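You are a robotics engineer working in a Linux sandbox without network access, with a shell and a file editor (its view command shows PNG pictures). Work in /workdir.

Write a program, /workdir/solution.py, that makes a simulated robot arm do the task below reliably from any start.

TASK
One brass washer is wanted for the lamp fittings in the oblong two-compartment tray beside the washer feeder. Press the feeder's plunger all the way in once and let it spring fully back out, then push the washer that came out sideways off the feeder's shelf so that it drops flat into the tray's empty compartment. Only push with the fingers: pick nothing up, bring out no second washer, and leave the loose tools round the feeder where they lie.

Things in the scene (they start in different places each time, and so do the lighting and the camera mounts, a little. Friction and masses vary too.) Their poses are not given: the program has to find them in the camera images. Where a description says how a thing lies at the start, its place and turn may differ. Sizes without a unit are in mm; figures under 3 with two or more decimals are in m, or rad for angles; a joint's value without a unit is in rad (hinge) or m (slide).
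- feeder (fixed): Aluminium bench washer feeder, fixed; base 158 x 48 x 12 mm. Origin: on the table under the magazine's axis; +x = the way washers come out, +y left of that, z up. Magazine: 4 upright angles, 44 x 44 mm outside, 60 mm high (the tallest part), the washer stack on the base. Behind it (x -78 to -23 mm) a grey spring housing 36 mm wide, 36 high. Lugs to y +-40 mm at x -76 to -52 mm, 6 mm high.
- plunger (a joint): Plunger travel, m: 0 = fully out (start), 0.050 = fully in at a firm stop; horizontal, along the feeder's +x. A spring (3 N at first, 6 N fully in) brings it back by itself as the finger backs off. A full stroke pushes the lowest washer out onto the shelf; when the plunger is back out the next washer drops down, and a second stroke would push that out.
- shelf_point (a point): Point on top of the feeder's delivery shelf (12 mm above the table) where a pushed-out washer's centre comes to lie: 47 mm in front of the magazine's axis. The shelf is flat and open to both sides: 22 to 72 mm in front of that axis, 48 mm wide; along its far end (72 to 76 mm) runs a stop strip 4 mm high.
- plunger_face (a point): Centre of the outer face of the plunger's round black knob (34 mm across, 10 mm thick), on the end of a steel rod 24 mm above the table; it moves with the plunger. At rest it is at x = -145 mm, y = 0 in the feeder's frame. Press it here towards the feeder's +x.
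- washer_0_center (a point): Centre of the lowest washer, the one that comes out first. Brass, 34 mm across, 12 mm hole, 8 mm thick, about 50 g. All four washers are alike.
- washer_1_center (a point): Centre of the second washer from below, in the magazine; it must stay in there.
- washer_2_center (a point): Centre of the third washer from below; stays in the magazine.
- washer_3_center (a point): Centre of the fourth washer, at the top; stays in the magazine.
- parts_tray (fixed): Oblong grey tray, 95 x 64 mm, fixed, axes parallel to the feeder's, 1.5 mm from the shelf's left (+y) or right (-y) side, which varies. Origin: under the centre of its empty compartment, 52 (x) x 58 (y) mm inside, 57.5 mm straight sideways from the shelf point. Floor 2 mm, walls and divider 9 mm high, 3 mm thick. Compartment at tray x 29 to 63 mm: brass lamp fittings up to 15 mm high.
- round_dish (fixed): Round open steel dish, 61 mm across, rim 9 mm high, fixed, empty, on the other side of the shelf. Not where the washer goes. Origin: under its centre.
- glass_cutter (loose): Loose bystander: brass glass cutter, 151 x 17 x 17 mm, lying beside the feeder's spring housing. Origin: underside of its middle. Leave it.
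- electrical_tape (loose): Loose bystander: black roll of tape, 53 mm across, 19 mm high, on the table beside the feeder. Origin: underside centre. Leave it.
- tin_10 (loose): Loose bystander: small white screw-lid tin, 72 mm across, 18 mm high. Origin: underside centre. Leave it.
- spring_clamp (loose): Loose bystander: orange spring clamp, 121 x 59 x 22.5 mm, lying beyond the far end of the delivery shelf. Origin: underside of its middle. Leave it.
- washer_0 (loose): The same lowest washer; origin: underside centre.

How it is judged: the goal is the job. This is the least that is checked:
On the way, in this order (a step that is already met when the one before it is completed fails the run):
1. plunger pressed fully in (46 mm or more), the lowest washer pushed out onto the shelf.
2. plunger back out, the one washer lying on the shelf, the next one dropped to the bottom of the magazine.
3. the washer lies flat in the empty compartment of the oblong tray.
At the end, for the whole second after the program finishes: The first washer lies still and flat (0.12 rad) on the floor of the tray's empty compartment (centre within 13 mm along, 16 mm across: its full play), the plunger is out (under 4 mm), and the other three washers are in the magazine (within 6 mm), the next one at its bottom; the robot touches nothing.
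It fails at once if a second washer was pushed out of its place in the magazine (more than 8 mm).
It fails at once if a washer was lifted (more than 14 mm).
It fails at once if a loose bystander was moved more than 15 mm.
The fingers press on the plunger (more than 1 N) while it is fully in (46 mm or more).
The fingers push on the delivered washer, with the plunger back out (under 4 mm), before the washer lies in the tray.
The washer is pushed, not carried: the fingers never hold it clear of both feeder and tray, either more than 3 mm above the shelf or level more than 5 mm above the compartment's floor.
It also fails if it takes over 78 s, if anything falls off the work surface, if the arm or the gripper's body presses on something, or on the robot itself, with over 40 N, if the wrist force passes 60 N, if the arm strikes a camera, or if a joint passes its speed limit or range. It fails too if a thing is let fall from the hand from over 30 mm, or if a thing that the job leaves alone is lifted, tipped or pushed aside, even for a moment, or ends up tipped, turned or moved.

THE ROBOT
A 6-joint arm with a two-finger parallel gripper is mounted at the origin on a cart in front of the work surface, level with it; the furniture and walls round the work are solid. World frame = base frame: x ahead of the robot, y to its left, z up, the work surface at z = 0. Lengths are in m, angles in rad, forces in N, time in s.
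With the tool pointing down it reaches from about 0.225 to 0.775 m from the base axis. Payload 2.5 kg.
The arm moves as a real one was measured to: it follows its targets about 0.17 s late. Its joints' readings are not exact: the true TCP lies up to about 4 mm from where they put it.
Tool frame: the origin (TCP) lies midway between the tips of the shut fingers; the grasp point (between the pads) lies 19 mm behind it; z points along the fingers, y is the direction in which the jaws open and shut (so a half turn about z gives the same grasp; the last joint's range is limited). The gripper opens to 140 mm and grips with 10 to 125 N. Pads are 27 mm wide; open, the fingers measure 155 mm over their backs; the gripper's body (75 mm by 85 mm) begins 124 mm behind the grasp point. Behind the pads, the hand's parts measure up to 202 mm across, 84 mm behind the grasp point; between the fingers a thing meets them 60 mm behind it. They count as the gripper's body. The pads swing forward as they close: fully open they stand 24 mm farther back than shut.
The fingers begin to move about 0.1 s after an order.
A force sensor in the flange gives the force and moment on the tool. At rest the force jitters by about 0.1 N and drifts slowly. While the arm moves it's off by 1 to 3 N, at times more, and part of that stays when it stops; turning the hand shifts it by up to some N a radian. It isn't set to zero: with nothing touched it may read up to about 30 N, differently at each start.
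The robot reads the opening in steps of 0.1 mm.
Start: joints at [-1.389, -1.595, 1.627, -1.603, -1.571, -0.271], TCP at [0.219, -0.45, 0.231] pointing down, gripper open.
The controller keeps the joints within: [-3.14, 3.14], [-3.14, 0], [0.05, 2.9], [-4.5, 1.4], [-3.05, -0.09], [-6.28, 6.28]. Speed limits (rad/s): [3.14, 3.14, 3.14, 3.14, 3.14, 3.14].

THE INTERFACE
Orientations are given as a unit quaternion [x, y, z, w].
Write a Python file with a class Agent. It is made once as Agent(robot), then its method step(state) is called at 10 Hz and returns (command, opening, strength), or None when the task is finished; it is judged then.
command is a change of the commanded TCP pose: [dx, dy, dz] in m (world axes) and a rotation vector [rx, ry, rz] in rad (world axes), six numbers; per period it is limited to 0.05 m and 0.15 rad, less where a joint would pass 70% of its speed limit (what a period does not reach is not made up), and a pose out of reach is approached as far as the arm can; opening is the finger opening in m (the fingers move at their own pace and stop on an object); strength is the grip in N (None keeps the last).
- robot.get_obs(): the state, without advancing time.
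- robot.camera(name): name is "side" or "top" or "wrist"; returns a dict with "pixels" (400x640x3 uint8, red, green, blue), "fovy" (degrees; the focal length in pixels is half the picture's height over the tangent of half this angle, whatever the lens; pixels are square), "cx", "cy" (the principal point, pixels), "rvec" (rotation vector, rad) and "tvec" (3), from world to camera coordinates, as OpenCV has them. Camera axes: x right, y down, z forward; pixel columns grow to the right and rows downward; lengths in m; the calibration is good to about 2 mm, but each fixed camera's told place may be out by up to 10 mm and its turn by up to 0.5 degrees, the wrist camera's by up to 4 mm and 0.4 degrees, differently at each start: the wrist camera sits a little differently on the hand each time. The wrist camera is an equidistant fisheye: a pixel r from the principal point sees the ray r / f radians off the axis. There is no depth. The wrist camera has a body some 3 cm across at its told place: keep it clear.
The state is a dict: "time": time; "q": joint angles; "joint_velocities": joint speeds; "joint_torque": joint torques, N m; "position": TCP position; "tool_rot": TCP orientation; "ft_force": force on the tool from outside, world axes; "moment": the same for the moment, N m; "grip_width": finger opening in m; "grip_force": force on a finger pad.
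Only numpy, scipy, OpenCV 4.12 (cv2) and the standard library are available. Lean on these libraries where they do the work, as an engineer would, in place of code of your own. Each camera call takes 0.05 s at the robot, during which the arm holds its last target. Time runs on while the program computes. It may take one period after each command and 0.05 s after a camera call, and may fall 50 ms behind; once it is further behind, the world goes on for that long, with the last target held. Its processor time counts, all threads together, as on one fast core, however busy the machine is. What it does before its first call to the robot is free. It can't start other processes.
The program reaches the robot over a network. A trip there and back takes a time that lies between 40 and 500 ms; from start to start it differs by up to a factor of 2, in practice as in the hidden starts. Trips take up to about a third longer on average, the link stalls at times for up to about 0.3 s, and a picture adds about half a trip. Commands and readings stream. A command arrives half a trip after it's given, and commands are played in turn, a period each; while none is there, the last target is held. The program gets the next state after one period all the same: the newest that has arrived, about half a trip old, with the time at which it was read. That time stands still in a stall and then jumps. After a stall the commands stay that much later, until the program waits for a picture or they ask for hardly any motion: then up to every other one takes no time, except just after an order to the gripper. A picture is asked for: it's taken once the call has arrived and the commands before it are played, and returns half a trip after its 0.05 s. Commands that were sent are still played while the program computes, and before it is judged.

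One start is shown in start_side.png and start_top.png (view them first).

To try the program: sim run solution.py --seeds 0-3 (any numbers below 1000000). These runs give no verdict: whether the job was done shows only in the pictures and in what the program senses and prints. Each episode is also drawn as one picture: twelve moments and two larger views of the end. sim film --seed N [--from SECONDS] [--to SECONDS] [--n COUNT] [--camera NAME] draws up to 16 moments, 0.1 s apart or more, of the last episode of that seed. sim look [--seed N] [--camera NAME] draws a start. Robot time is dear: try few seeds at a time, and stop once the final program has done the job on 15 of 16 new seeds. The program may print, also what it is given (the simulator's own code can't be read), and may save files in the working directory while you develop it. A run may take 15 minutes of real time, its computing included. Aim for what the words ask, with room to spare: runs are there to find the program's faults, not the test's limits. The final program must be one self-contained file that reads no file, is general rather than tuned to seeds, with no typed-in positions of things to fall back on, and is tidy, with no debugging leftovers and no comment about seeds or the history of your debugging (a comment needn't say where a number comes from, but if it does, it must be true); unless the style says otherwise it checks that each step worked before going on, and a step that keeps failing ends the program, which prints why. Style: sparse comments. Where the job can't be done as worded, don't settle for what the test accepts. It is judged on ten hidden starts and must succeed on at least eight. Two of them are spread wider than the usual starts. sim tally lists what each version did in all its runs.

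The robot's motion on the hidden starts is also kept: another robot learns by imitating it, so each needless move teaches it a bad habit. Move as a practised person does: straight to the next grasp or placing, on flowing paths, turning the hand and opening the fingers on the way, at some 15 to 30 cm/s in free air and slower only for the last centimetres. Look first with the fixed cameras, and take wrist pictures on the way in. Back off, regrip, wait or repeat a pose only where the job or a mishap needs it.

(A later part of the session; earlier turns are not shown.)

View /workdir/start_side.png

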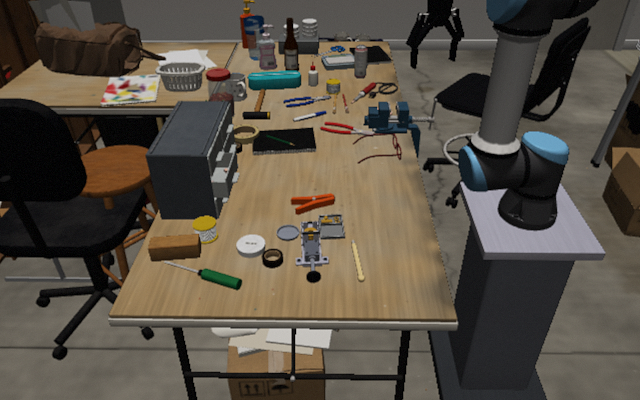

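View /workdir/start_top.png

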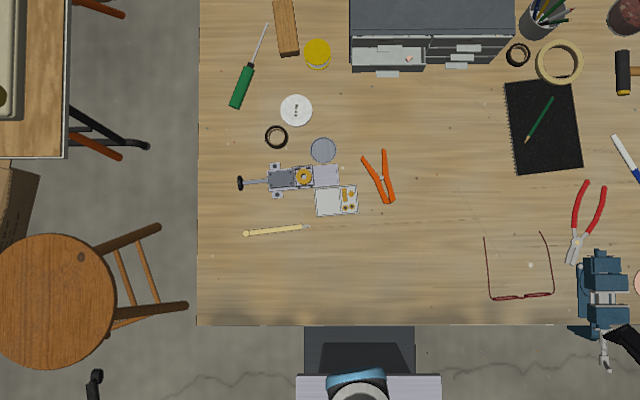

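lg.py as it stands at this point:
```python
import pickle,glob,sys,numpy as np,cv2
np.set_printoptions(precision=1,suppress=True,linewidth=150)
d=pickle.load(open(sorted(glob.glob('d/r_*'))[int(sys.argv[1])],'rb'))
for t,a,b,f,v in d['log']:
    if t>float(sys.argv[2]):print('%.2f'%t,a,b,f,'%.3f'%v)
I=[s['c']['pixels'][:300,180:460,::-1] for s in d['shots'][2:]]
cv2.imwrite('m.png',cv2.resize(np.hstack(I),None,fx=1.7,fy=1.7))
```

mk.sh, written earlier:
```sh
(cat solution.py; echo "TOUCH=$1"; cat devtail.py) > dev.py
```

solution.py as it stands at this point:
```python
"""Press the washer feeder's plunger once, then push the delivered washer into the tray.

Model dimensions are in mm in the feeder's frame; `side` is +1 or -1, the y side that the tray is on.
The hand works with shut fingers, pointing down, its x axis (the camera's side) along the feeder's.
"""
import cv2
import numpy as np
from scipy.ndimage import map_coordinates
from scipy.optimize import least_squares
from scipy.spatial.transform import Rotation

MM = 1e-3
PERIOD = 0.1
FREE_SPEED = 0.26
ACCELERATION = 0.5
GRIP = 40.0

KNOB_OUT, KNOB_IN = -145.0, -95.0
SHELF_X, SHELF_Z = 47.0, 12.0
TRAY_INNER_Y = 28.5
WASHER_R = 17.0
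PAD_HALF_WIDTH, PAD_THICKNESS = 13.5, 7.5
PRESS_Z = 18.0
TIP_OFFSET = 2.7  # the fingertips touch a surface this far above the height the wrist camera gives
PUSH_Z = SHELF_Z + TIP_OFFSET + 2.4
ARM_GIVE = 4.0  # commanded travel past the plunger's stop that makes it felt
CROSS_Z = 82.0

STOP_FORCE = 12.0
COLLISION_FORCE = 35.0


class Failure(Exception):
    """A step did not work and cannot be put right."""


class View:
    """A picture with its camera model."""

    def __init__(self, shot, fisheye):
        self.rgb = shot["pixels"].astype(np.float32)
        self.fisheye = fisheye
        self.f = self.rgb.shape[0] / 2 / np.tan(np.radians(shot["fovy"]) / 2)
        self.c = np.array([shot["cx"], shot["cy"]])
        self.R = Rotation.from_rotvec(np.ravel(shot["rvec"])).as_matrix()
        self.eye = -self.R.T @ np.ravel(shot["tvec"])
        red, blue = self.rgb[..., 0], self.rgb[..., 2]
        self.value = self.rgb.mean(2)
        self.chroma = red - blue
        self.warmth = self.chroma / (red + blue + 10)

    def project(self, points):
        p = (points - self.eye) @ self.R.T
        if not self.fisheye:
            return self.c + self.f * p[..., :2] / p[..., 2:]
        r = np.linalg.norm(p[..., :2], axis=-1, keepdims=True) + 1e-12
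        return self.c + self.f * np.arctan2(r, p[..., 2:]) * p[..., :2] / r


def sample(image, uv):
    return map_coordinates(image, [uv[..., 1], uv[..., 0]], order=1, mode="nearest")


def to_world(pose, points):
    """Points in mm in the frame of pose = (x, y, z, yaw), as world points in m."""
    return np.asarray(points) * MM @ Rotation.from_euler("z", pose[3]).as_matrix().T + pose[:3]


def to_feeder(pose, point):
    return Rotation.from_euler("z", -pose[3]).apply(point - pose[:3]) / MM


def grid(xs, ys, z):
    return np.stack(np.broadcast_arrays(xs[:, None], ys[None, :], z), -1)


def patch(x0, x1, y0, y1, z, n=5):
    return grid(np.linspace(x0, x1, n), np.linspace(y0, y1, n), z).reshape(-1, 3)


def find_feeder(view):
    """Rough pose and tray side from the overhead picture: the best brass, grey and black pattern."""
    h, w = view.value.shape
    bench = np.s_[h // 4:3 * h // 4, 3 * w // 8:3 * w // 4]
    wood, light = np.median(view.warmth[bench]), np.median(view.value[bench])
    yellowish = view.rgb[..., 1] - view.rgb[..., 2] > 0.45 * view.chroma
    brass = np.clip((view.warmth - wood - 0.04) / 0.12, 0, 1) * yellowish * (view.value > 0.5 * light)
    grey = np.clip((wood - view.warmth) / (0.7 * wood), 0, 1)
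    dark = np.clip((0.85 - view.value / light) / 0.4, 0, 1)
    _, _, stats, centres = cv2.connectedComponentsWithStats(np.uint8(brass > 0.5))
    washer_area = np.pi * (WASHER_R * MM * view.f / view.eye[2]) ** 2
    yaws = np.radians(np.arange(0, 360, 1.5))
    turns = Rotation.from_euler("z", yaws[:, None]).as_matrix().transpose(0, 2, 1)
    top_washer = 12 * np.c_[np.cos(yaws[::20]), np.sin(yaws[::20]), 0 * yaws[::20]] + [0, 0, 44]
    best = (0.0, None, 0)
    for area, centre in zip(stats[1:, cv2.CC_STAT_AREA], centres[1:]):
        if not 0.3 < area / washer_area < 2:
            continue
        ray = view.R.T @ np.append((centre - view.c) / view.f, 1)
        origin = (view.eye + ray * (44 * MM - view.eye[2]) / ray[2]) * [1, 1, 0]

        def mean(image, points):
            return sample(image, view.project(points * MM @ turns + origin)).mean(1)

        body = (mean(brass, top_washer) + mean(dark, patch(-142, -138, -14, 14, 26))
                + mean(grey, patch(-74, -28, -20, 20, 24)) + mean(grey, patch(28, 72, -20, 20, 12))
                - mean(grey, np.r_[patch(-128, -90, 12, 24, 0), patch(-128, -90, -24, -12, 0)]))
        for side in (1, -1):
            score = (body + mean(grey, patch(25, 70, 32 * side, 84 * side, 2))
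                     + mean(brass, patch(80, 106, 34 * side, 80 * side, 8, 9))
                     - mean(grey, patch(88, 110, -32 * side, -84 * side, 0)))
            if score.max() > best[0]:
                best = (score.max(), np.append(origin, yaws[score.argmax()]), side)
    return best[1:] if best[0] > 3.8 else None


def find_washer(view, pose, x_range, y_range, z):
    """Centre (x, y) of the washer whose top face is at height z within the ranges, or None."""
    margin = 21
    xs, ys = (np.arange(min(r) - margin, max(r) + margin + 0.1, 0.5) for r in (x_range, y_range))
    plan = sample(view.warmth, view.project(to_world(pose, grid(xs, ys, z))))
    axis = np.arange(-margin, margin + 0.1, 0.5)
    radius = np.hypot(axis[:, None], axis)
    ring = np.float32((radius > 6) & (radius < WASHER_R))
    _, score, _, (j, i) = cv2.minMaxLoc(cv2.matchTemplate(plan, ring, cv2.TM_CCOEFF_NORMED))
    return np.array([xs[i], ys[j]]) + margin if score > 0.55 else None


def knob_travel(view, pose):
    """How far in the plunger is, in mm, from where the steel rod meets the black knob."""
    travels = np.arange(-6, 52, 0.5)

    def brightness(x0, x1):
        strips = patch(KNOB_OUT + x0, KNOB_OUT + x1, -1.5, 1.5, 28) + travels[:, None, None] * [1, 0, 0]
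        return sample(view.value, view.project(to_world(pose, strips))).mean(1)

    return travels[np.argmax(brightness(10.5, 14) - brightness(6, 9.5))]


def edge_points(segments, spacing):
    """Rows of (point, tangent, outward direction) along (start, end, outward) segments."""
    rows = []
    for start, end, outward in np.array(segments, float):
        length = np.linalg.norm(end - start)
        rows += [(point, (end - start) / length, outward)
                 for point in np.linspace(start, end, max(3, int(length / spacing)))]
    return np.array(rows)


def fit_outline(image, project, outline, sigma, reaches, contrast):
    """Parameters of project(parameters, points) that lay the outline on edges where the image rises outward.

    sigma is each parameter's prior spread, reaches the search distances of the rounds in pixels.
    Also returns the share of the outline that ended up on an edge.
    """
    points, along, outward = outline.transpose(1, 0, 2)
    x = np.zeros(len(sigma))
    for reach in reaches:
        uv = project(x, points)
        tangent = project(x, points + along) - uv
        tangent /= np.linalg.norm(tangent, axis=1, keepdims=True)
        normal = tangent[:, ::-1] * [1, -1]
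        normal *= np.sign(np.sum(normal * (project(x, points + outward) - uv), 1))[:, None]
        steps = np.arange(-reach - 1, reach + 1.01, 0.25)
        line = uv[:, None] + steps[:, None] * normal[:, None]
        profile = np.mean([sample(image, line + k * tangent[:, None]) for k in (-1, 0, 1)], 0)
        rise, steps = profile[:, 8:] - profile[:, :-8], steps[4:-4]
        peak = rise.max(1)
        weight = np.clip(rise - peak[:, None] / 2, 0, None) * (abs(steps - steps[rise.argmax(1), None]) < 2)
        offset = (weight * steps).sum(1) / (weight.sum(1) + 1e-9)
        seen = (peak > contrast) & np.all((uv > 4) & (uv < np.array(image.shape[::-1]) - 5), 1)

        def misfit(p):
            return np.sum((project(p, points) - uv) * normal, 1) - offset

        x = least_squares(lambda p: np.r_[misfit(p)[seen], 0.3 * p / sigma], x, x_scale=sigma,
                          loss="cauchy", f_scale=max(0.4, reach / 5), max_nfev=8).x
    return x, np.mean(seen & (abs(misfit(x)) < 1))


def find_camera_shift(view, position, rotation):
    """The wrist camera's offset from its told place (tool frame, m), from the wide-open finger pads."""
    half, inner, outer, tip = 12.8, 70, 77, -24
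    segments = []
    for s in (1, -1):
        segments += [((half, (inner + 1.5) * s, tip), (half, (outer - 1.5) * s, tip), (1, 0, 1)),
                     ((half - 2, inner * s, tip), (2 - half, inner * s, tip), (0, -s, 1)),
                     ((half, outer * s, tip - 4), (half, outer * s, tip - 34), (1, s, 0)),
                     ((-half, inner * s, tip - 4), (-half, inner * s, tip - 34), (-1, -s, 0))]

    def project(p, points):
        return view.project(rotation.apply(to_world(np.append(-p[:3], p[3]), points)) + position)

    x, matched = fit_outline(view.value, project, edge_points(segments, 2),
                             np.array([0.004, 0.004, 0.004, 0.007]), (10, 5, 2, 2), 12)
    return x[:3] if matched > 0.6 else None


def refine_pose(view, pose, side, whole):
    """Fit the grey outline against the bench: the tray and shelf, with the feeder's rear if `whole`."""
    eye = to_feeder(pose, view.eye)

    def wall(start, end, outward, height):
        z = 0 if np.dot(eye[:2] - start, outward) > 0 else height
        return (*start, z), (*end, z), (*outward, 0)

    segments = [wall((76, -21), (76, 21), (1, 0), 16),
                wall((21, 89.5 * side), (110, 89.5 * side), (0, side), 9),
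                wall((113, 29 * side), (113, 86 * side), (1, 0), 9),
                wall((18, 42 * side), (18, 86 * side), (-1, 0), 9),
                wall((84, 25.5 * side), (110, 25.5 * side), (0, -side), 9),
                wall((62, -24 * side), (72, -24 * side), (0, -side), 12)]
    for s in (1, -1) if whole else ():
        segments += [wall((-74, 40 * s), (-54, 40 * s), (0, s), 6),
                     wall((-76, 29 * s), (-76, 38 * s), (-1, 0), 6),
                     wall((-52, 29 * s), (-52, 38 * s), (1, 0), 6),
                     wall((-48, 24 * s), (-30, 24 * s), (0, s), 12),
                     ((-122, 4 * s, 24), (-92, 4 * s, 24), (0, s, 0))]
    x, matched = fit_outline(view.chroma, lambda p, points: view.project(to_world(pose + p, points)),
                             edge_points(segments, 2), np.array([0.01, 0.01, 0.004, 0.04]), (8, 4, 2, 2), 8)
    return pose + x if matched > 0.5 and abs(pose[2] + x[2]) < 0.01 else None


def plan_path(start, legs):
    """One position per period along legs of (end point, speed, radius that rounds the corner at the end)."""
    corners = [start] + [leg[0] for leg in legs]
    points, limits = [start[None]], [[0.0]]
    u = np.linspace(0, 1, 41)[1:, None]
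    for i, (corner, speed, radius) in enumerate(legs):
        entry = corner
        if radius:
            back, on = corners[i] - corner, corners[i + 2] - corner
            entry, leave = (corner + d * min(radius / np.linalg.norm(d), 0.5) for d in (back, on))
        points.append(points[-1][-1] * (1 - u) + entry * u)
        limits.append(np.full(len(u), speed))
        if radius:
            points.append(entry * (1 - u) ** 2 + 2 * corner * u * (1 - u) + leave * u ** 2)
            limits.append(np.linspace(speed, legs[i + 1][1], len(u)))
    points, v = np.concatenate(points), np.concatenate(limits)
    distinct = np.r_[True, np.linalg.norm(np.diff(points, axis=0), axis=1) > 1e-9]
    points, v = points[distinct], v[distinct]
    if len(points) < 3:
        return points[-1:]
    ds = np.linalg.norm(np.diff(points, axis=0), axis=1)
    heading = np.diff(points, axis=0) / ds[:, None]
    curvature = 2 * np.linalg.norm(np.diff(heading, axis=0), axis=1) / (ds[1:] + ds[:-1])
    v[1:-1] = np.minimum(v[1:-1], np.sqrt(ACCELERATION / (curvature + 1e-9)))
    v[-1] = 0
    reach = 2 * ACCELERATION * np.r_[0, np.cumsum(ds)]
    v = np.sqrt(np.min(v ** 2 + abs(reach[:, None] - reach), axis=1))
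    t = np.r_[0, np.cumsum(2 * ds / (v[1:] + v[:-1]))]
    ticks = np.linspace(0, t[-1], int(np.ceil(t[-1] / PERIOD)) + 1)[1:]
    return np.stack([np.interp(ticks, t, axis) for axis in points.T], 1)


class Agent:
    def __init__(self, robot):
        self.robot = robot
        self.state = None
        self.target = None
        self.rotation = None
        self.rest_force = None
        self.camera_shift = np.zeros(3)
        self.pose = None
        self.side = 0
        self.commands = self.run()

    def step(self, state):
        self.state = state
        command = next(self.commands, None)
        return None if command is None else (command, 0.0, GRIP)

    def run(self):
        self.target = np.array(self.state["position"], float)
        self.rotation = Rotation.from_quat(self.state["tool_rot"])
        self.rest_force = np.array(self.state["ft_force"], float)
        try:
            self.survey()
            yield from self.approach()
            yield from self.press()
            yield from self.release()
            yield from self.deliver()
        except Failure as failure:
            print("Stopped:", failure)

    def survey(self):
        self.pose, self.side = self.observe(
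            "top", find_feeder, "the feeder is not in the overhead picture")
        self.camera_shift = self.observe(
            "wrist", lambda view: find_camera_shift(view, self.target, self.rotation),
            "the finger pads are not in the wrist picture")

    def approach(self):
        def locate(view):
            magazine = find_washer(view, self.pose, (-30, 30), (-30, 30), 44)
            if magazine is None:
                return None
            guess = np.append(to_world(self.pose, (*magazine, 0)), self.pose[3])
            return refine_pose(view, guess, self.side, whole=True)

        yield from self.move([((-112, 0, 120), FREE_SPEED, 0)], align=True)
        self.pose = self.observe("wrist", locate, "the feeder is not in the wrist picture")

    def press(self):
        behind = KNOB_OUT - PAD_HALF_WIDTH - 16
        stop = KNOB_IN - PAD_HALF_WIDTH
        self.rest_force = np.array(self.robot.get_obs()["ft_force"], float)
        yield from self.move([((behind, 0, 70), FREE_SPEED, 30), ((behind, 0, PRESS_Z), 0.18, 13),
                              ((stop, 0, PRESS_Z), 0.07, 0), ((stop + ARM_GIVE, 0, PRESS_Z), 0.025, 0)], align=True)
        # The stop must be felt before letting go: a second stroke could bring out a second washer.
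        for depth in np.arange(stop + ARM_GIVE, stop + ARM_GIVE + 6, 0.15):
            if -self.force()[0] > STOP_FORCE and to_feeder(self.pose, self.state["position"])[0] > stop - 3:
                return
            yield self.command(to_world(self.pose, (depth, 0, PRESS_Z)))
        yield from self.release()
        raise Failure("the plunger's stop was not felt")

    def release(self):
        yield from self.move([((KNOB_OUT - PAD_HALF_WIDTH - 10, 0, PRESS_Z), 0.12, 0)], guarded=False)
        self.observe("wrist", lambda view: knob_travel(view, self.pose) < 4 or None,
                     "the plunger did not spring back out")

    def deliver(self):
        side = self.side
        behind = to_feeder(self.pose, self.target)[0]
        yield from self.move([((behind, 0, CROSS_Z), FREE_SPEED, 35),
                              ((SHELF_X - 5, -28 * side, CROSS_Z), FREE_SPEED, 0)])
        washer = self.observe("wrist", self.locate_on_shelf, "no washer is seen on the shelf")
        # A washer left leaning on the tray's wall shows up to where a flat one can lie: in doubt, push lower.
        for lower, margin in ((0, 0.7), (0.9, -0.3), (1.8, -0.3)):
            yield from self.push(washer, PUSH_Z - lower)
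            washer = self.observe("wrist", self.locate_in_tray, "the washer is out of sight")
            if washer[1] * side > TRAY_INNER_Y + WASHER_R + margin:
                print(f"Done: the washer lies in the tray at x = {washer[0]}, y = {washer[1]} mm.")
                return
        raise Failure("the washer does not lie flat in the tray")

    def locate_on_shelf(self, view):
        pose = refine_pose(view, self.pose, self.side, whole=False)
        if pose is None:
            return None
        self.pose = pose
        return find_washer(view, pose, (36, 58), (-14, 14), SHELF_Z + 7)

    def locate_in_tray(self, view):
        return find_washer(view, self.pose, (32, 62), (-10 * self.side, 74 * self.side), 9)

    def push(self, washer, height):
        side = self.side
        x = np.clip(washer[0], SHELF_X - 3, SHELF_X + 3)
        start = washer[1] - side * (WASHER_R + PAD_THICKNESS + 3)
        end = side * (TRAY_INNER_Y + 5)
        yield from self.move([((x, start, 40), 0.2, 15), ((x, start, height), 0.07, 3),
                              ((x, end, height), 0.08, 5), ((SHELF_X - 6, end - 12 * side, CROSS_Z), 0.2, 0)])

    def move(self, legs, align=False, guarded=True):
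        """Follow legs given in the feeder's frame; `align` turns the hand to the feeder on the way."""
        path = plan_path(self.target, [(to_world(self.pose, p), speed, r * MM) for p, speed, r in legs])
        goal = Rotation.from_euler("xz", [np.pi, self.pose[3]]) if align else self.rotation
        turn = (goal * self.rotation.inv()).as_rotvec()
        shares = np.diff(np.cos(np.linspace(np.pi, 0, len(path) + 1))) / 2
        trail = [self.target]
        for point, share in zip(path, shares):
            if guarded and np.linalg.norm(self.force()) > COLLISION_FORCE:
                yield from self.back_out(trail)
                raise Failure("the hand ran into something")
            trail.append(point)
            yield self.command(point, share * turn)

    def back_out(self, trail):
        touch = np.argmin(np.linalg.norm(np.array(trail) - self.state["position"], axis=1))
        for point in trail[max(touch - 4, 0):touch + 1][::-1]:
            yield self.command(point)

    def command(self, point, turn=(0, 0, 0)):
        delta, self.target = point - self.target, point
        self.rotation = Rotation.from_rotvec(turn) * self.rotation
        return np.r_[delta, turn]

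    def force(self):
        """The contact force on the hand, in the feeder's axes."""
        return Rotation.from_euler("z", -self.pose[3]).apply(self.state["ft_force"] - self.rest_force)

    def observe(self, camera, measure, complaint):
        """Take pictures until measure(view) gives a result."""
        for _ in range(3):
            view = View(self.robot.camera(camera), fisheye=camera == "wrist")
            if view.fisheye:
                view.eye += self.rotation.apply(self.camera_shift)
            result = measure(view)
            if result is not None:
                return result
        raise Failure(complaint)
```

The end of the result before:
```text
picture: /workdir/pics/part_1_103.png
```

```bash
cd /workdir; python3 - <<'E'
s=open('solution.py').read()
a=s.index("        end = side * (TRAY");b=s.index("    def move")
s=s[:a]+'''        brisk = start + 10 * side
        end = side * (TRAY_INNER_Y + 13)
        yield from self.move([((x, start, 40), 0.2, 15), ((x, start, height), 0.07, 3),
                              ((x, brisk, height), 0.07, 0), ((x, end, height), 0.13, 8),
                              ((SHELF_X - 8, end, CROSS_Z), 0.2, 0)])

'''+s[b:]
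s=s.replace("((0, 0.7),","((0, 0.3),")
open('solution.py','w').write(s)
E
sh mk.sh 0; sim run dev.py --seeds 102-103 | grep -v drawn; python3 lg.py -2 5.5
```

View /workdir/m.png

```text
seed 102: ran (14.7 s)
  peaks (forces smoothed over 0.04 s; joint_speed as a share of its limit): {'wrist_N': 29.13, 'joint_speed': 0.21}
  printed:
    0.0 the feeder is not in t (array([0.54, 0.  , 0.  , 5.16]), -1) 
    0.0 the finger pads are no [-2.34  0.67 -3.73] [ 544.53    4.24    0.   5157.45]
    3.7 the feeder is not in t [ 533.36    1.57   -1.9  5170.6 ] [ 544.53    4.24    0.   5157.45]
    7.6 the plunger did not sp True [ 533.36    1.57   -1.9  5170.6 ]
    10.0 no washer is seen on t [47.5  0. ] [ 533.37    1.87   -1.78 5173.76]
    12.6 the washer is out of s [ 48.  -52.5] [ 533.37    1.87   -1.78 5173.76]
    Done: the washer lies in the tray at x = 48.0, y = -52.5 mm.
    peak press 24.2387876068183 stop at -107.01557105567235
seed 103: ran (15.62 s)
  peaks (forces smoothed over 0.04 s; joint_speed as a share of its limit): {'wrist_N': 19.9, 'joint_speed': 0.28}
  printed:
    0.0 the feeder is not in t (array([0.55, 0.17, 0.  , 4.69]), -1) 
    0.0 the finger pads are no [ 0.97 -1.41 -0.8 ] [ 548.75  165.95    0.   4686.21]
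    4.5 the feeder is not in t [ 545.81  153.51   -1.37 4672.23] [ 548.75  165.95    0.   4686.21]
    8.6 the plunger did not sp True [ 545.81  153.51   -1.37 4672.23]
    11.0 no washer is seen on t [47.5  0. ] [ 546.8   154.11   -1.25 4675.7 ]
    13.6 the washer is out of s [ 47.5 -51. ] [ 546.8   154.11   -1.25 4675.7 ]
    Done: the washer lies in the tray at x = 47.5, y = -51.0 mm.
    peak press 20.036888605164016 stop at -106.64500763377481
2 run
5.62 [-140.6    0.    18. ] [-172.9    0.1   29.8] [ 0.8 -0.2  0.5] 0.244
5.73 [-133.9   -0.    18. ] [-169.4   -0.    22.7] [-0.5  0.8  0.8] 0.130
5.84 [-127.2    0.    18. ] [-163.2   -0.    19.5] [-1.  -0.   0.2] 0.131
5.93 [-120.5    0.    18. ] [-157.3    0.    18.5] [-5.1 -0.7  3.2] 0.135
6.04 [-113.8    0.    18. ] [-150.5    0.1   18.2] [-4.9 -1.5  4.1] 0.136
6.15 [-108.7    0.    18. ] [-143.3    0.1   18.1] [-5.8 -0.9  4.4] 0.134
6.24 [-106.3    0.    18. ] [-137.2    0.1   18.1] [-6.1 -1.7  5.3] 0.133
6.32 [-104.5    0.    18. ] [-132.2    0.2   18.1] [-6.  -1.9  5.2] 0.132
6.44 [-104.5    0.    18. ] [-123.9    0.2   18.1] [-6.1 -1.1  5.6] 0.129
6.48 [-104.3    0.    18. ] [-121.1    0.2   18.1] [-6.  -1.4  6.1] 0.126
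6.48 [-104.2   -0.    18. ] [-121.1    0.2   18.1] [-6.  -1.4  6.1] 0.126
6.72 [-104.   -0.   18.] [-109.2    0.2   18.1] [-6.5 -0.7  6.4] 0.055
6.83 [-106.5   -0.    18. ] [-107.3    0.2   18.1] [-15.   -2.4  11. ] 0.030
6.94 [-113.5    0.    18. ] [-107.1    0.2   18.1] [-20.5  -3.3  14.5] 0.011
7.03 [-124.6    0.    18. ] [-107.1    0.2   18.1] [-22.   -3.6  14.7] 0.006
7.14 [-136.3   -0.    18. ] [-107.     0.2   18.1] [-23.6  -3.8  15.9] 0.003
7.22 [-147.9   -0.    18. ] [-107.     0.2   18.1] [-24.2  -3.8  16.3] 0.001
7.30 [-159.1   -0.    18. ] [-107.2    0.2   18.1] [-19.2  -3.   13.4] 0.020
7.44 [-166.1   -0.    18. ] [-110.1    0.2   18.1] [-3.4  1.   4.2] 0.108
7.54 [-168.5   -0.    18. ] [-117.6    0.2   18.1] [-3.1 -0.7  3.3] 0.170
7.58 [-168.5   -0.    20.3] [-121.6    0.2   18.1] [-2.4 -0.1  3.9] 0.188
8.30 [-168.5    0.    27.3] [-168.3    0.    18. ] [0.9 0.1 0.2] 0.004
8.42 [-168.5   -0.    38.8] [-168.5    0.    18. ] [ 0.7  0.2 -0.3] 0.001
8.52 [-168.3    0.    54.3] [-168.5   -0.    18. ] [ 1.   0.6 -0.2] 0.001
8.60 [-165.3    0.4   66.6] [-168.5   -0.1   18.3] [ 0.7  0.2 -0.4] 0.027
8.68 [-158.8    1.3   74.9] [-168.5   -0.1   19.8] [-0.2 -0.7 -0.5] 0.094
8.82 [-148.6    2.6   80.1] [-168.5   -0.1   27.5] [-0.4 -0.  -1.3] 0.235
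8.91 [-133.4    4.7   82. ] [-168.5   -0.1   35.7] [-0.9  0.1 -0.8] 0.335
9.02 [-113.5    7.3   82. ] [-167.8    0.2   49.6] [ 0.6 -0.3  0.1] 0.363
9.12 [-89.4  10.5  82. ] [-164.7    0.8   62.6] [ 0.1 -0.2  0.5] 0.296
9.22 [-64.6  13.8  82. ] [-160.4    1.4   70.5] [ 0.3 -1.1 -1. ] 0.200
9.31 [-39.8  17.1  82. ] [-153.5    2.2   76.1] [-1.4  0.1  1.2] 0.175
9.40 [-15.4  20.4  82. ] [-142.7    3.7   79.6] [-1.1 -0.1 -0.3] 0.246
9.53 [ 5.2 23.1 82. ] [-121.6    6.7   81.5] [-0.6  0.7  0.8] 0.333
9.59 [21.3 25.2 82. ] [-107.6    8.6   81.9] [-1.   0.1 -0.5] 0.361
9.69 [32.8 26.8 82. ] [-84.5  11.8  82.1] [0.7 1.4 0.9] 0.373
9.78 [38.8 27.6 82. ] [-64.3  14.5  82.1] [-0.3 -0.   0.4] 0.365
9.90 [42. 28. 82.] [-33.9  18.5  82.2] [ 0.7 -0.6 -0.1] 0.332
10.00 [42.7 27.7 79.4] [-11.   21.3  82. ] [ 0.4 -0.2  0.1] 0.300
10.62 [43.6 27.7 72.1] [42.1 27.7 81.9] [-0.   0.   0.1] 0.005
10.72 [45.1 27.6 59.9] [42.3 27.7 81.9] [ 0.1 -0.1  0.2] 0.002
10.79 [46.8 27.5 44.4] [42.3 27.7 81.9] [0.  0.  0.1] 0.001
10.93 [47.4 27.5 32.7] [42.5 27.8 81.2] [-0.1 -0.1  0.7] 0.031
11.03 [47.5 27.5 25.2] [42.9 27.8 78.6] [-0.3  0.5  1.1] 0.108
11.12 [47.5 27.4 19. ] [43.7 27.9 72.1] [-0.1  0.3  1. ] 0.217
11.22 [47.5 24.5 17.1] [45.1 27.9 61.2] [-0.   0.   0.8] 0.313
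11.32 [47.5 17.9 17.1] [46.3 27.7 48.1] [0.1 1.  0.7] 0.313
11.43 [47.5  8.8 17.1] [47.1 27.5 36.6] [-0.2  0.5  0.2] 0.247
11.49 [47.5 -3.9 17.1] [47.3 27.5 30.5] [-0.2  0.1  0.1] 0.206
11.61 [ 47.5 -16.8  17.1] [47.4 27.  22.5] [-0.3  0.7 -0.3] 0.135
11.72 [ 47.5 -29.2  17.1] [47.4 23.9 18.6] [0.6 0.2 0.2] 0.131
11.73 [ 47.4 -37.4  17.7] [47.4 23.6 18.5] [0.1 0.5 0.6] 0.130
11.73 [ 46.9 -41.   21.7] [47.4 23.6 18.5] [0.1 0.5 0.6] 0.130
12.02 [ 45.8 -41.5  30.2] [47.6  2.7 17.2] [ 0.3  0.7 -0.1] 0.174
12.12 [ 44.  -41.5  43.7] [47.6 -2.1 17.2] [ 0.7  1.1 -0. ] 0.092
12.21 [ 41.9 -41.5  60.1] [47.6 -7.1 17.2] [ 1.   1.6 -0.1] 0.200
12.28 [ 40.3 -41.5  72.2] [ 47.6 -14.3  17.1] [ 0.   0.9 -0.4] 0.253
12.42 [ 39.3 -41.5  79.5] [ 47.6 -28.1  17.4] [ 0.7  0.2 -0.9] 0.208
12.51 [ 39.  -41.5  82. ] [ 47.3 -35.1  18.8] [ 0.3 -0.3 -0.7] 0.150
12.60 [ 39.  -41.5  82. ] [ 46.8 -39.   22.7] [ 0.2 -0.4 -0.4] 0.147
```

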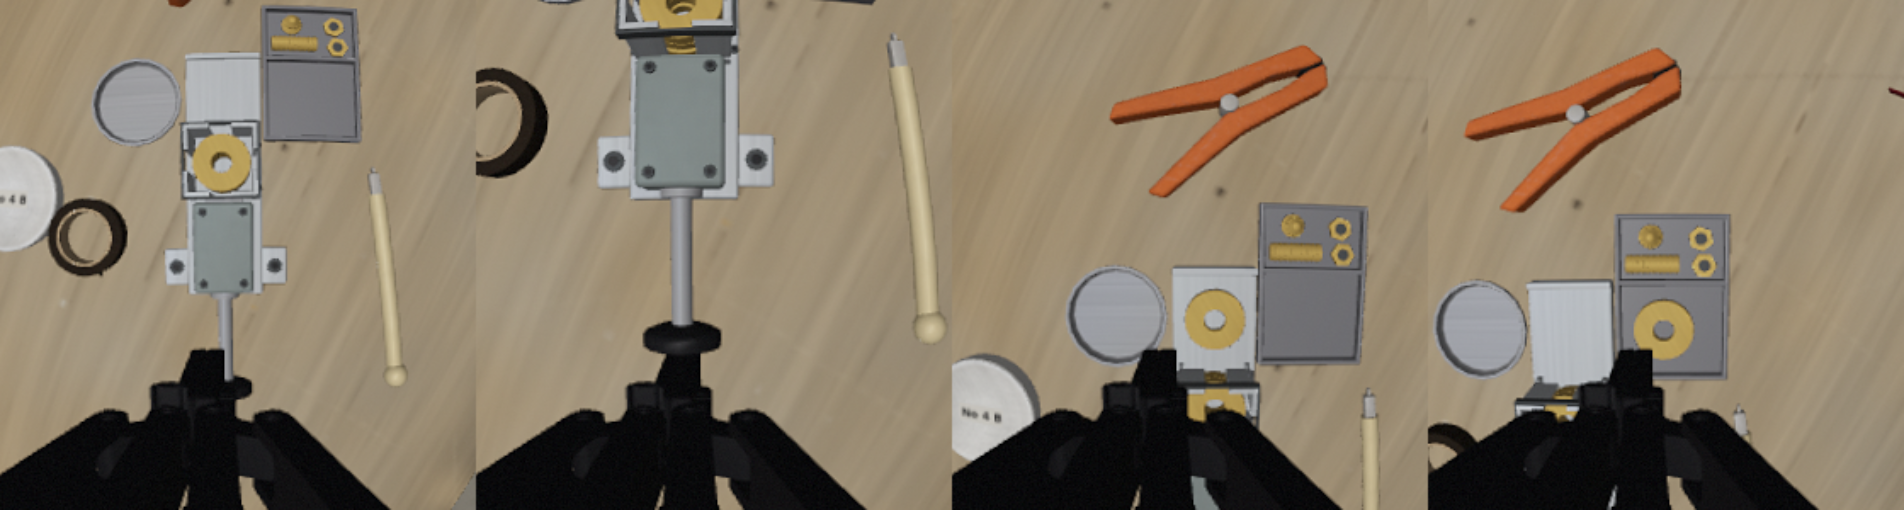

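```bash
cd /workdir; sed -i 's/^ARM_GIVE = 4.0/ARM_GIVE = 3.6/' solution.py; sed -n '1,32p;245,400p' solution.py; sim run solution.py --seeds 200-207 | grep -v printed
```

```text
"""Press the washer feeder's plunger once, then push the delivered washer into the tray.

Model dimensions are in mm in the feeder's frame; `side` is +1 or -1, the y side that the tray is on.
The hand works with shut fingers, pointing down, its x axis (the camera's side) along the feeder's.
"""
import cv2
import numpy as np
from scipy.ndimage import map_coordinates
from scipy.optimize import least_squares
from scipy.spatial.transform import Rotation

MM = 1e-3
PERIOD = 0.1
FREE_SPEED = 0.26
ACCELERATION = 0.5
GRIP = 40.0

KNOB_OUT, KNOB_IN = -145.0, -95.0
SHELF_X, SHELF_Z = 47.0, 12.0
TRAY_INNER_Y = 28.5
WASHER_R = 17.0
PAD_HALF_WIDTH, PAD_THICKNESS = 13.5, 7.5
PRESS_Z = 18.0
TIP_OFFSET = 2.7  # the fingertips touch a surface this far above the height the wrist camera gives
PUSH_Z = SHELF_Z + TIP_OFFSET + 2.4
ARM_GIVE = 3.6  # commanded travel past the plunger's stop that makes it felt
CROSS_Z = 82.0

STOP_FORCE = 12.0
COLLISION_FORCE = 35.0


    heading = np.diff(points, axis=0) / ds[:, None]
    curvature = 2 * np.linalg.norm(np.diff(heading, axis=0), axis=1) / (ds[1:] + ds[:-1])
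    v[1:-1] = np.minimum(v[1:-1], np.sqrt(ACCELERATION / (curvature + 1e-9)))
    v[-1] = 0
    reach = 2 * ACCELERATION * np.r_[0, np.cumsum(ds)]
    v = np.sqrt(np.min(v ** 2 + abs(reach[:, None] - reach), axis=1))
    t = np.r_[0, np.cumsum(2 * ds / (v[1:] + v[:-1]))]
    ticks = np.linspace(0, t[-1], int(np.ceil(t[-1] / PERIOD)) + 1)[1:]
    return np.stack([np.interp(ticks, t, axis) for axis in points.T], 1)


class Agent:
    def __init__(self, robot):
        self.robot = robot
        self.state = None
        self.target = None
        self.rotation = None
        self.rest_force = None
        self.camera_shift = np.zeros(3)
        self.pose = None
        self.side = 0
        self.commands = self.run()

    def step(self, state):
        self.state = state
        command = next(self.commands, None)
        return None if command is None else (command, 0.0, GRIP)

    def run(self):
        self.target = np.array(self.state["position"], float)
        self.rotation = Rotation.from_quat(self.state["tool_rot"])
        self.rest_force = np.array(self.state["ft_force"], float)
        try:
            self.survey()
            yield from self.approach()
            yield from self.press()
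            yield from self.release()
            yield from self.deliver()
        except Failure as failure:
            print("Stopped:", failure)

    def survey(self):
        self.pose, self.side = self.observe(
            "top", find_feeder, "the feeder is not in the overhead picture")
        self.camera_shift = self.observe(
            "wrist", lambda view: find_camera_shift(view, self.target, self.rotation),
            "the finger pads are not in the wrist picture")

    def approach(self):
        def locate(view):
            magazine = find_washer(view, self.pose, (-30, 30), (-30, 30), 44)
            if magazine is None:
                return None
            guess = np.append(to_world(self.pose, (*magazine, 0)), self.pose[3])
            return refine_pose(view, guess, self.side, whole=True)

        yield from self.move([((-112, 0, 120), FREE_SPEED, 0)], align=True)
        self.pose = self.observe("wrist", locate, "the feeder is not in the wrist picture")

    def press(self):
        behind = KNOB_OUT - PAD_HALF_WIDTH - 16
        stop = KNOB_IN - PAD_HALF_WIDTH
        self.rest_force = np.array(self.robot.get_obs()["ft_force"], float)
        yield from self.move([((behind, 0, 70), FREE_SPEED, 30), ((behind, 0, PRESS_Z), 0.18, 13),
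                              ((stop, 0, PRESS_Z), 0.07, 0), ((stop + ARM_GIVE, 0, PRESS_Z), 0.025, 0)], align=True)
        # The stop must be felt before letting go: a second stroke could bring out a second washer.
        for depth in np.arange(stop + ARM_GIVE, stop + ARM_GIVE + 6, 0.15):
            if -self.force()[0] > STOP_FORCE and to_feeder(self.pose, self.state["position"])[0] > stop - 3:
                return
            yield self.command(to_world(self.pose, (depth, 0, PRESS_Z)))
        yield from self.release()
        raise Failure("the plunger's stop was not felt")

    def release(self):
        yield from self.move([((KNOB_OUT - PAD_HALF_WIDTH - 10, 0, PRESS_Z), 0.12, 0)], guarded=False)
        self.observe("wrist", lambda view: knob_travel(view, self.pose) < 4 or None,
                     "the plunger did not spring back out")

    def deliver(self):
        side = self.side
        behind = to_feeder(self.pose, self.target)[0]
        yield from self.move([((behind, 0, CROSS_Z), FREE_SPEED, 35),
                              ((SHELF_X - 5, -28 * side, CROSS_Z), FREE_SPEED, 0)])
        washer = self.observe("wrist", self.locate_on_shelf, "no washer is seen on the shelf")
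        # A washer left leaning on the tray's wall shows up to where a flat one can lie: in doubt, push lower.
        for lower, margin in ((0, 0.3), (0.9, -0.3), (1.8, -0.3)):
            yield from self.push(washer, PUSH_Z - lower)
            washer = self.observe("wrist", self.locate_in_tray, "the washer is out of sight")
            if washer[1] * side > TRAY_INNER_Y + WASHER_R + margin:
                print(f"Done: the washer lies in the tray at x = {washer[0]}, y = {washer[1]} mm.")
                return
        raise Failure("the washer does not lie flat in the tray")

    def locate_on_shelf(self, view):
        pose = refine_pose(view, self.pose, self.side, whole=False)
        if pose is None:
            return None
        self.pose = pose
        return find_washer(view, pose, (36, 58), (-14, 14), SHELF_Z + 7)

    def locate_in_tray(self, view):
        return find_washer(view, self.pose, (32, 62), (-10 * self.side, 74 * self.side), 9)

    def push(self, washer, height):
        side = self.side
        x = np.clip(washer[0], SHELF_X - 3, SHELF_X + 3)
        start = washer[1] - side * (WASHER_R + PAD_THICKNESS + 3)
        brisk = start + 10 * side
        end = side * (TRAY_INNER_Y + 13)
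        yield from self.move([((x, start, 40), 0.2, 15), ((x, start, height), 0.07, 3),
                              ((x, brisk, height), 0.07, 0), ((x, end, height), 0.13, 8),
                              ((SHELF_X - 8, end, CROSS_Z), 0.2, 0)])

    def move(self, legs, align=False, guarded=True):
        """Follow legs given in the feeder's frame; `align` turns the hand to the feeder on the way."""
        path = plan_path(self.target, [(to_world(self.pose, p), speed, r * MM) for p, speed, r in legs])
        goal = Rotation.from_euler("xz", [np.pi, self.pose[3]]) if align else self.rotation
        turn = (goal * self.rotation.inv()).as_rotvec()
        shares = np.diff(np.cos(np.linspace(np.pi, 0, len(path) + 1))) / 2
        trail = [self.target]
        for point, share in zip(path, shares):
            if guarded and np.linalg.norm(self.force()) > COLLISION_FORCE:
                yield from self.back_out(trail)
                raise Failure("the hand ran into something")
            trail.append(point)
            yield self.command(point, share * turn)

    def back_out(self, trail):
        touch = np.argmin(np.linalg.norm(np.array(trail) - self.state["position"], axis=1))
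        for point in trail[max(touch - 4, 0):touch + 1][::-1]:
            yield self.command(point)

    def command(self, point, turn=(0, 0, 0)):
        delta, self.target = point - self.target, point
        self.rotation = Rotation.from_rotvec(turn) * self.rotation
        return np.r_[delta, turn]

    def force(self):
        """The contact force on the hand, in the feeder's axes."""
        return Rotation.from_euler("z", -self.pose[3]).apply(self.state["ft_force"] - self.rest_force)

    def observe(self, camera, measure, complaint):
        """Take pictures until measure(view) gives a result."""
        for _ in range(3):
            view = View(self.robot.camera(camera), fisheye=camera == "wrist")
            if view.fisheye:
                view.eye += self.rotation.apply(self.camera_shift)
            result = measure(view)
            if result is not None:
                return result
        raise Failure(complaint)
seed 200: ran (13.35 s)
  peaks (forces smoothed over 0.04 s; joint_speed as a share of its limit): {'wrist_N': 24.19, 'joint_speed': 0.22}
    Done: the washer lies in the tray at x = 47.0, y = 50.0 mm.
seed 201: ran (15.17 s)
  peaks (forces smoothed over 0.04 s; joint_speed as a share of its limit): {'wrist_N': 24.19, 'joint_speed': 0.31}
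    Done: the washer lies in the tray at x = 48.0, y = -49.0 mm.
seed 202: ran (14.27 s)
  peaks (forces smoothed over 0.04 s; joint_speed as a share of its limit): {'wrist_N': 16.02, 'joint_speed': 0.27}
    Done: the washer lies in the tray at x = 47.5, y = 50.5 mm.
seed 203: ran (14.52 s)
  peaks (forces smoothed over 0.04 s; joint_speed as a share of its limit): {'wrist_N': 20.42, 'joint_speed': 0.3}
    Done: the washer lies in the tray at x = 47.0, y = 51.0 mm.
seed 204: ran (14.12 s)
  peaks (forces smoothed over 0.04 s; joint_speed as a share of its limit): {'wrist_N': 19.04, 'joint_speed': 0.23}
    Done: the washer lies in the tray at x = 48.0, y = 48.5 mm.
seed 205: ran (13.53 s)
  peaks (forces smoothed over 0.04 s; joint_speed as a share of its limit): {'wrist_N': 20.37, 'joint_speed': 0.23}
    Done: the washer lies in the tray at x = 47.5, y = -50.0 mm.
seed 206: ran (14.84 s, 0.08 s of it while the program computed)
  peaks (forces smoothed over 0.04 s; joint_speed as a share of its limit): {'wrist_N': 15.47, 'joint_speed': 0.28}
    Done: the washer lies in the tray at x = 47.0, y = -50.5 mm.
seed 207: ran (13.81 s)
  peaks (forces smoothed over 0.04 s; joint_speed as a share of its limit): {'wrist_N': 20.79, 'joint_speed': 0.32}
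    Done: the washer lies in the tray at x = 48.0, y = 50.5 mm.
seed 200 drawn, picture: /workdir/pics/film_32_200.png
seed 201 drawn, picture: /workdir/pics/film_32_201.png
seed 202 drawn, picture: /workdir/pics/film_32_202.png
seed 203 drawn, picture: /workdir/pics/film_32_203.png
seed 204 drawn, picture: /workdir/pics/film_32_204.png
seed 205 drawn, picture: /workdir/pics/film_32_205.png
seed 206 drawn, picture: /workdir/pics/film_32_206.png
seed 207 drawn, picture: /workdir/pics/film_32_207.png
8 run
```

```bash
cd /workdir; sim run solution.py --seeds 208-215 | grep -v -e printed -e drawn; python3 -c "
import cv2,glob,numpy as np
O=[]
for s in range(200,216):
    i=cv2.imread(glob.glob(f'pics/film_*_{s}.png')[0])
    a=cv2.resize(i[835:945,225:345],(240,220),interpolation=cv2.INTER_CUBIC);b=i[790:1010,770:1020]
    o=np.hstack([a,b]);cv2.putText(o,str(s),(3,15),0,.5,(0,0,255),2);O.append(o)
cv2.imwrite('m.png',np.vstack([np.hstack(O[i:i+4]) for i in range(0,16,4)]))"; sim tally
```

View /workdir/m.png

```text
seed 208: ran (13.38 s)
  peaks (forces smoothed over 0.04 s; joint_speed as a share of its limit): {'wrist_N': 20.52, 'joint_speed': 0.26}
    Done: the washer lies in the tray at x = 47.5, y = -48.5 mm.
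seed 209: ran (14.59 s, 0.06 s of it while the program computed)
  peaks (forces smoothed over 0.04 s; joint_speed as a share of its limit): {'wrist_N': 24.78, 'joint_speed': 0.31}
    Done: the washer lies in the tray at x = 48.0, y = -51.5 mm.
seed 210: ran (15.09 s, 0.06 s of it while the program computed)
  peaks (forces smoothed over 0.04 s; joint_speed as a share of its limit): {'wrist_N': 18.48, 'joint_speed': 0.24}
    Done: the washer lies in the tray at x = 47.0, y = -50.5 mm.
seed 211: ran (14.71 s)
  peaks (forces smoothed over 0.04 s; joint_speed as a share of its limit): {'wrist_N': 17.77, 'joint_speed': 0.3}
    Done: the washer lies in the tray at x = 47.5, y = -49.0 mm.
seed 212: ran (15.66 s)
  peaks (forces smoothed over 0.04 s; joint_speed as a share of its limit): {'wrist_N': 16.29, 'joint_speed': 0.22}
    Done: the washer lies in the tray at x = 47.0, y = 50.0 mm.
seed 213: ran (14.27 s)
  peaks (forces smoothed over 0.04 s; joint_speed as a share of its limit): {'wrist_N': 22.65, 'joint_speed': 0.24}
    Done: the washer lies in the tray at x = 47.5, y = 49.0 mm.
seed 214: ran (14.55 s)
  peaks (forces smoothed over 0.04 s; joint_speed as a share of its limit): {'wrist_N': 20.63, 'joint_speed': 0.24}
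    Done: the washer lies in the tray at x = 47.5, y = 50.5 mm.
seed 215: ran (14.6 s)
  peaks (forces smoothed over 0.04 s; joint_speed as a share of its limit): {'wrist_N': 19.04, 'joint_speed': 0.22}
    Done: the washer lies in the tray at x = 48.0, y = -48.0 mm.
8 run
version 1, grab.py: 2 runs, on seeds 0-1; peak wrist force 0 N, highest fall 0 mm, largest shift of a thing to be left alone 0 mm
version 2, ex.py: 1 runs, on seeds 0; peak wrist force 19 N, highest fall 0 mm, largest shift of a thing to be left alone 0 mm
version 3, dev.py: 1 runs, on seeds 0; peak wrist force 68 N, highest fall 0 mm, largest shift of a thing to be left alone 0 mm
version 4, dev.py: 2 runs, on seeds 0-1; peak wrist force 29 N, highest fall 0 mm, largest shift of a thing to be left alone 0 mm
version 5, dev.py: 6 runs, on seeds 2-7; peak wrist force 1 N, highest fall 0 mm, largest shift of a thing to be left alone 0 mm
version 6, dev.py: 6 runs, on seeds 3-8; peak wrist force 37 N, highest fall 1 mm, largest shift of a thing to be left alone 0 mm
version 7, solution.py: 4 runs, on seeds 100-103; peak wrist force 29 N, highest fall 1 mm, largest shift of a thing to be left alone 0 mm
version 8, dev.py: 2 runs, on seeds 102-103; peak wrist force 29 N, highest fall 1 mm, largest shift of a thing to be left alone 0 mm
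version 9, solution.py as it stands: 16 runs, on seeds 200-215; peak wrist force 25 N, highest fall 1 mm, largest shift of a thing to be left alone 0 mm
```

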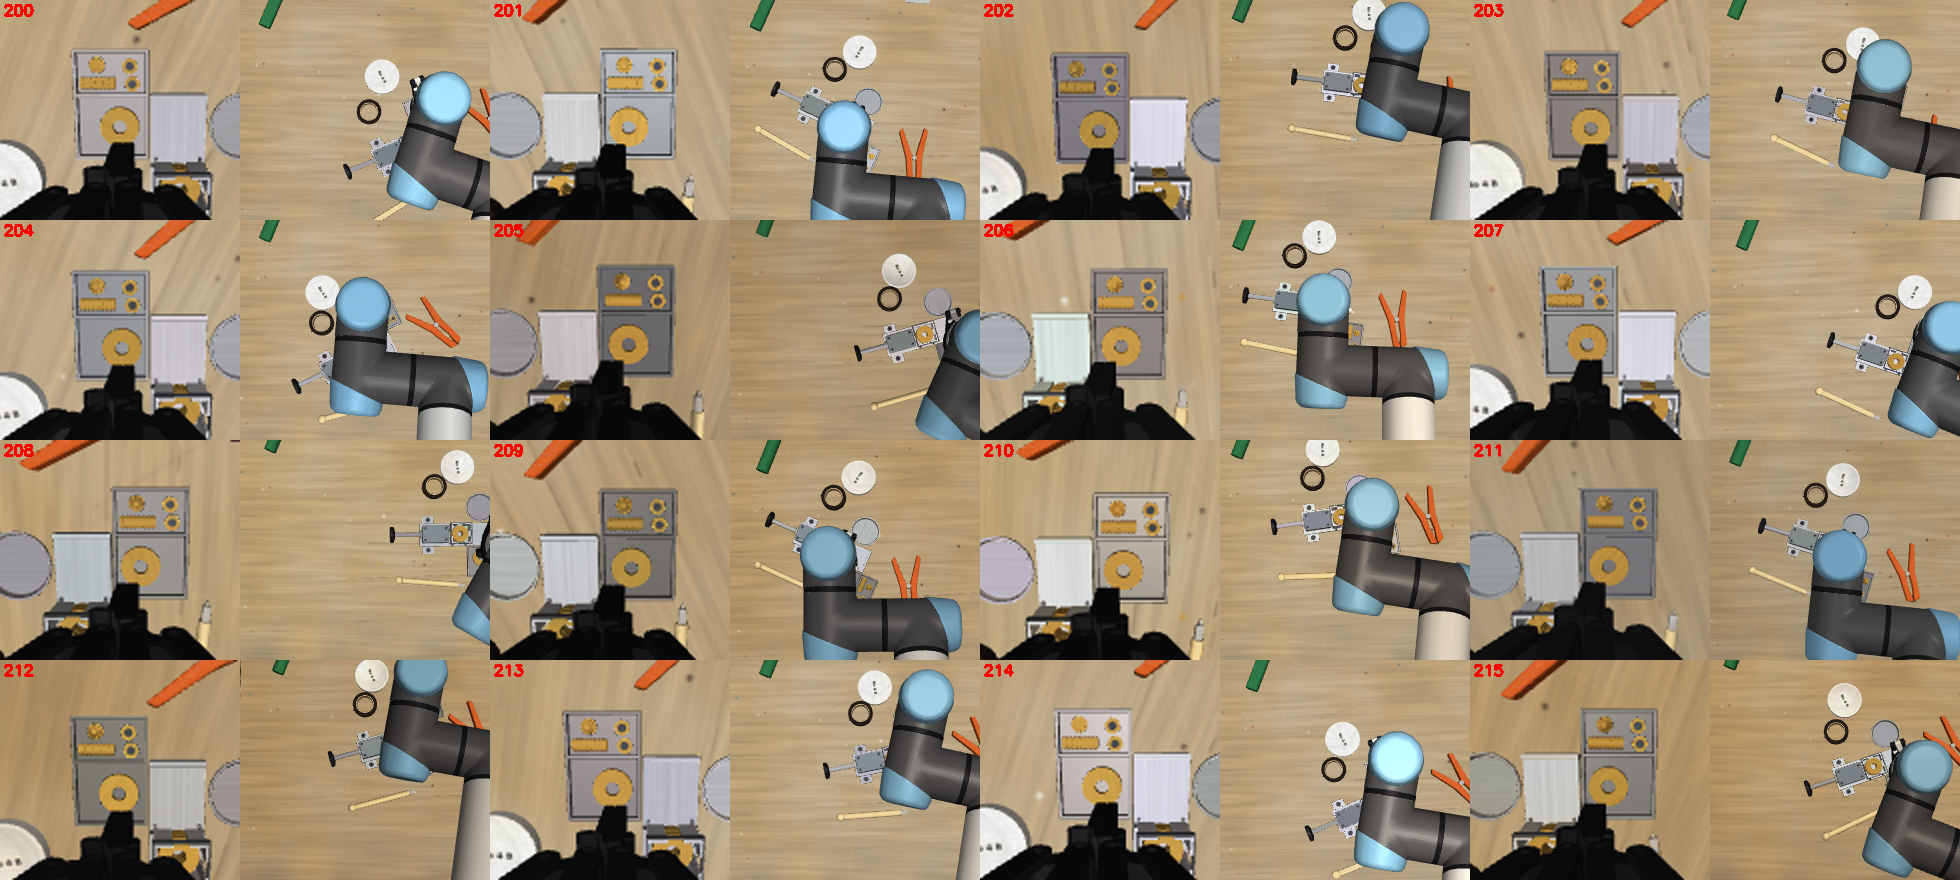

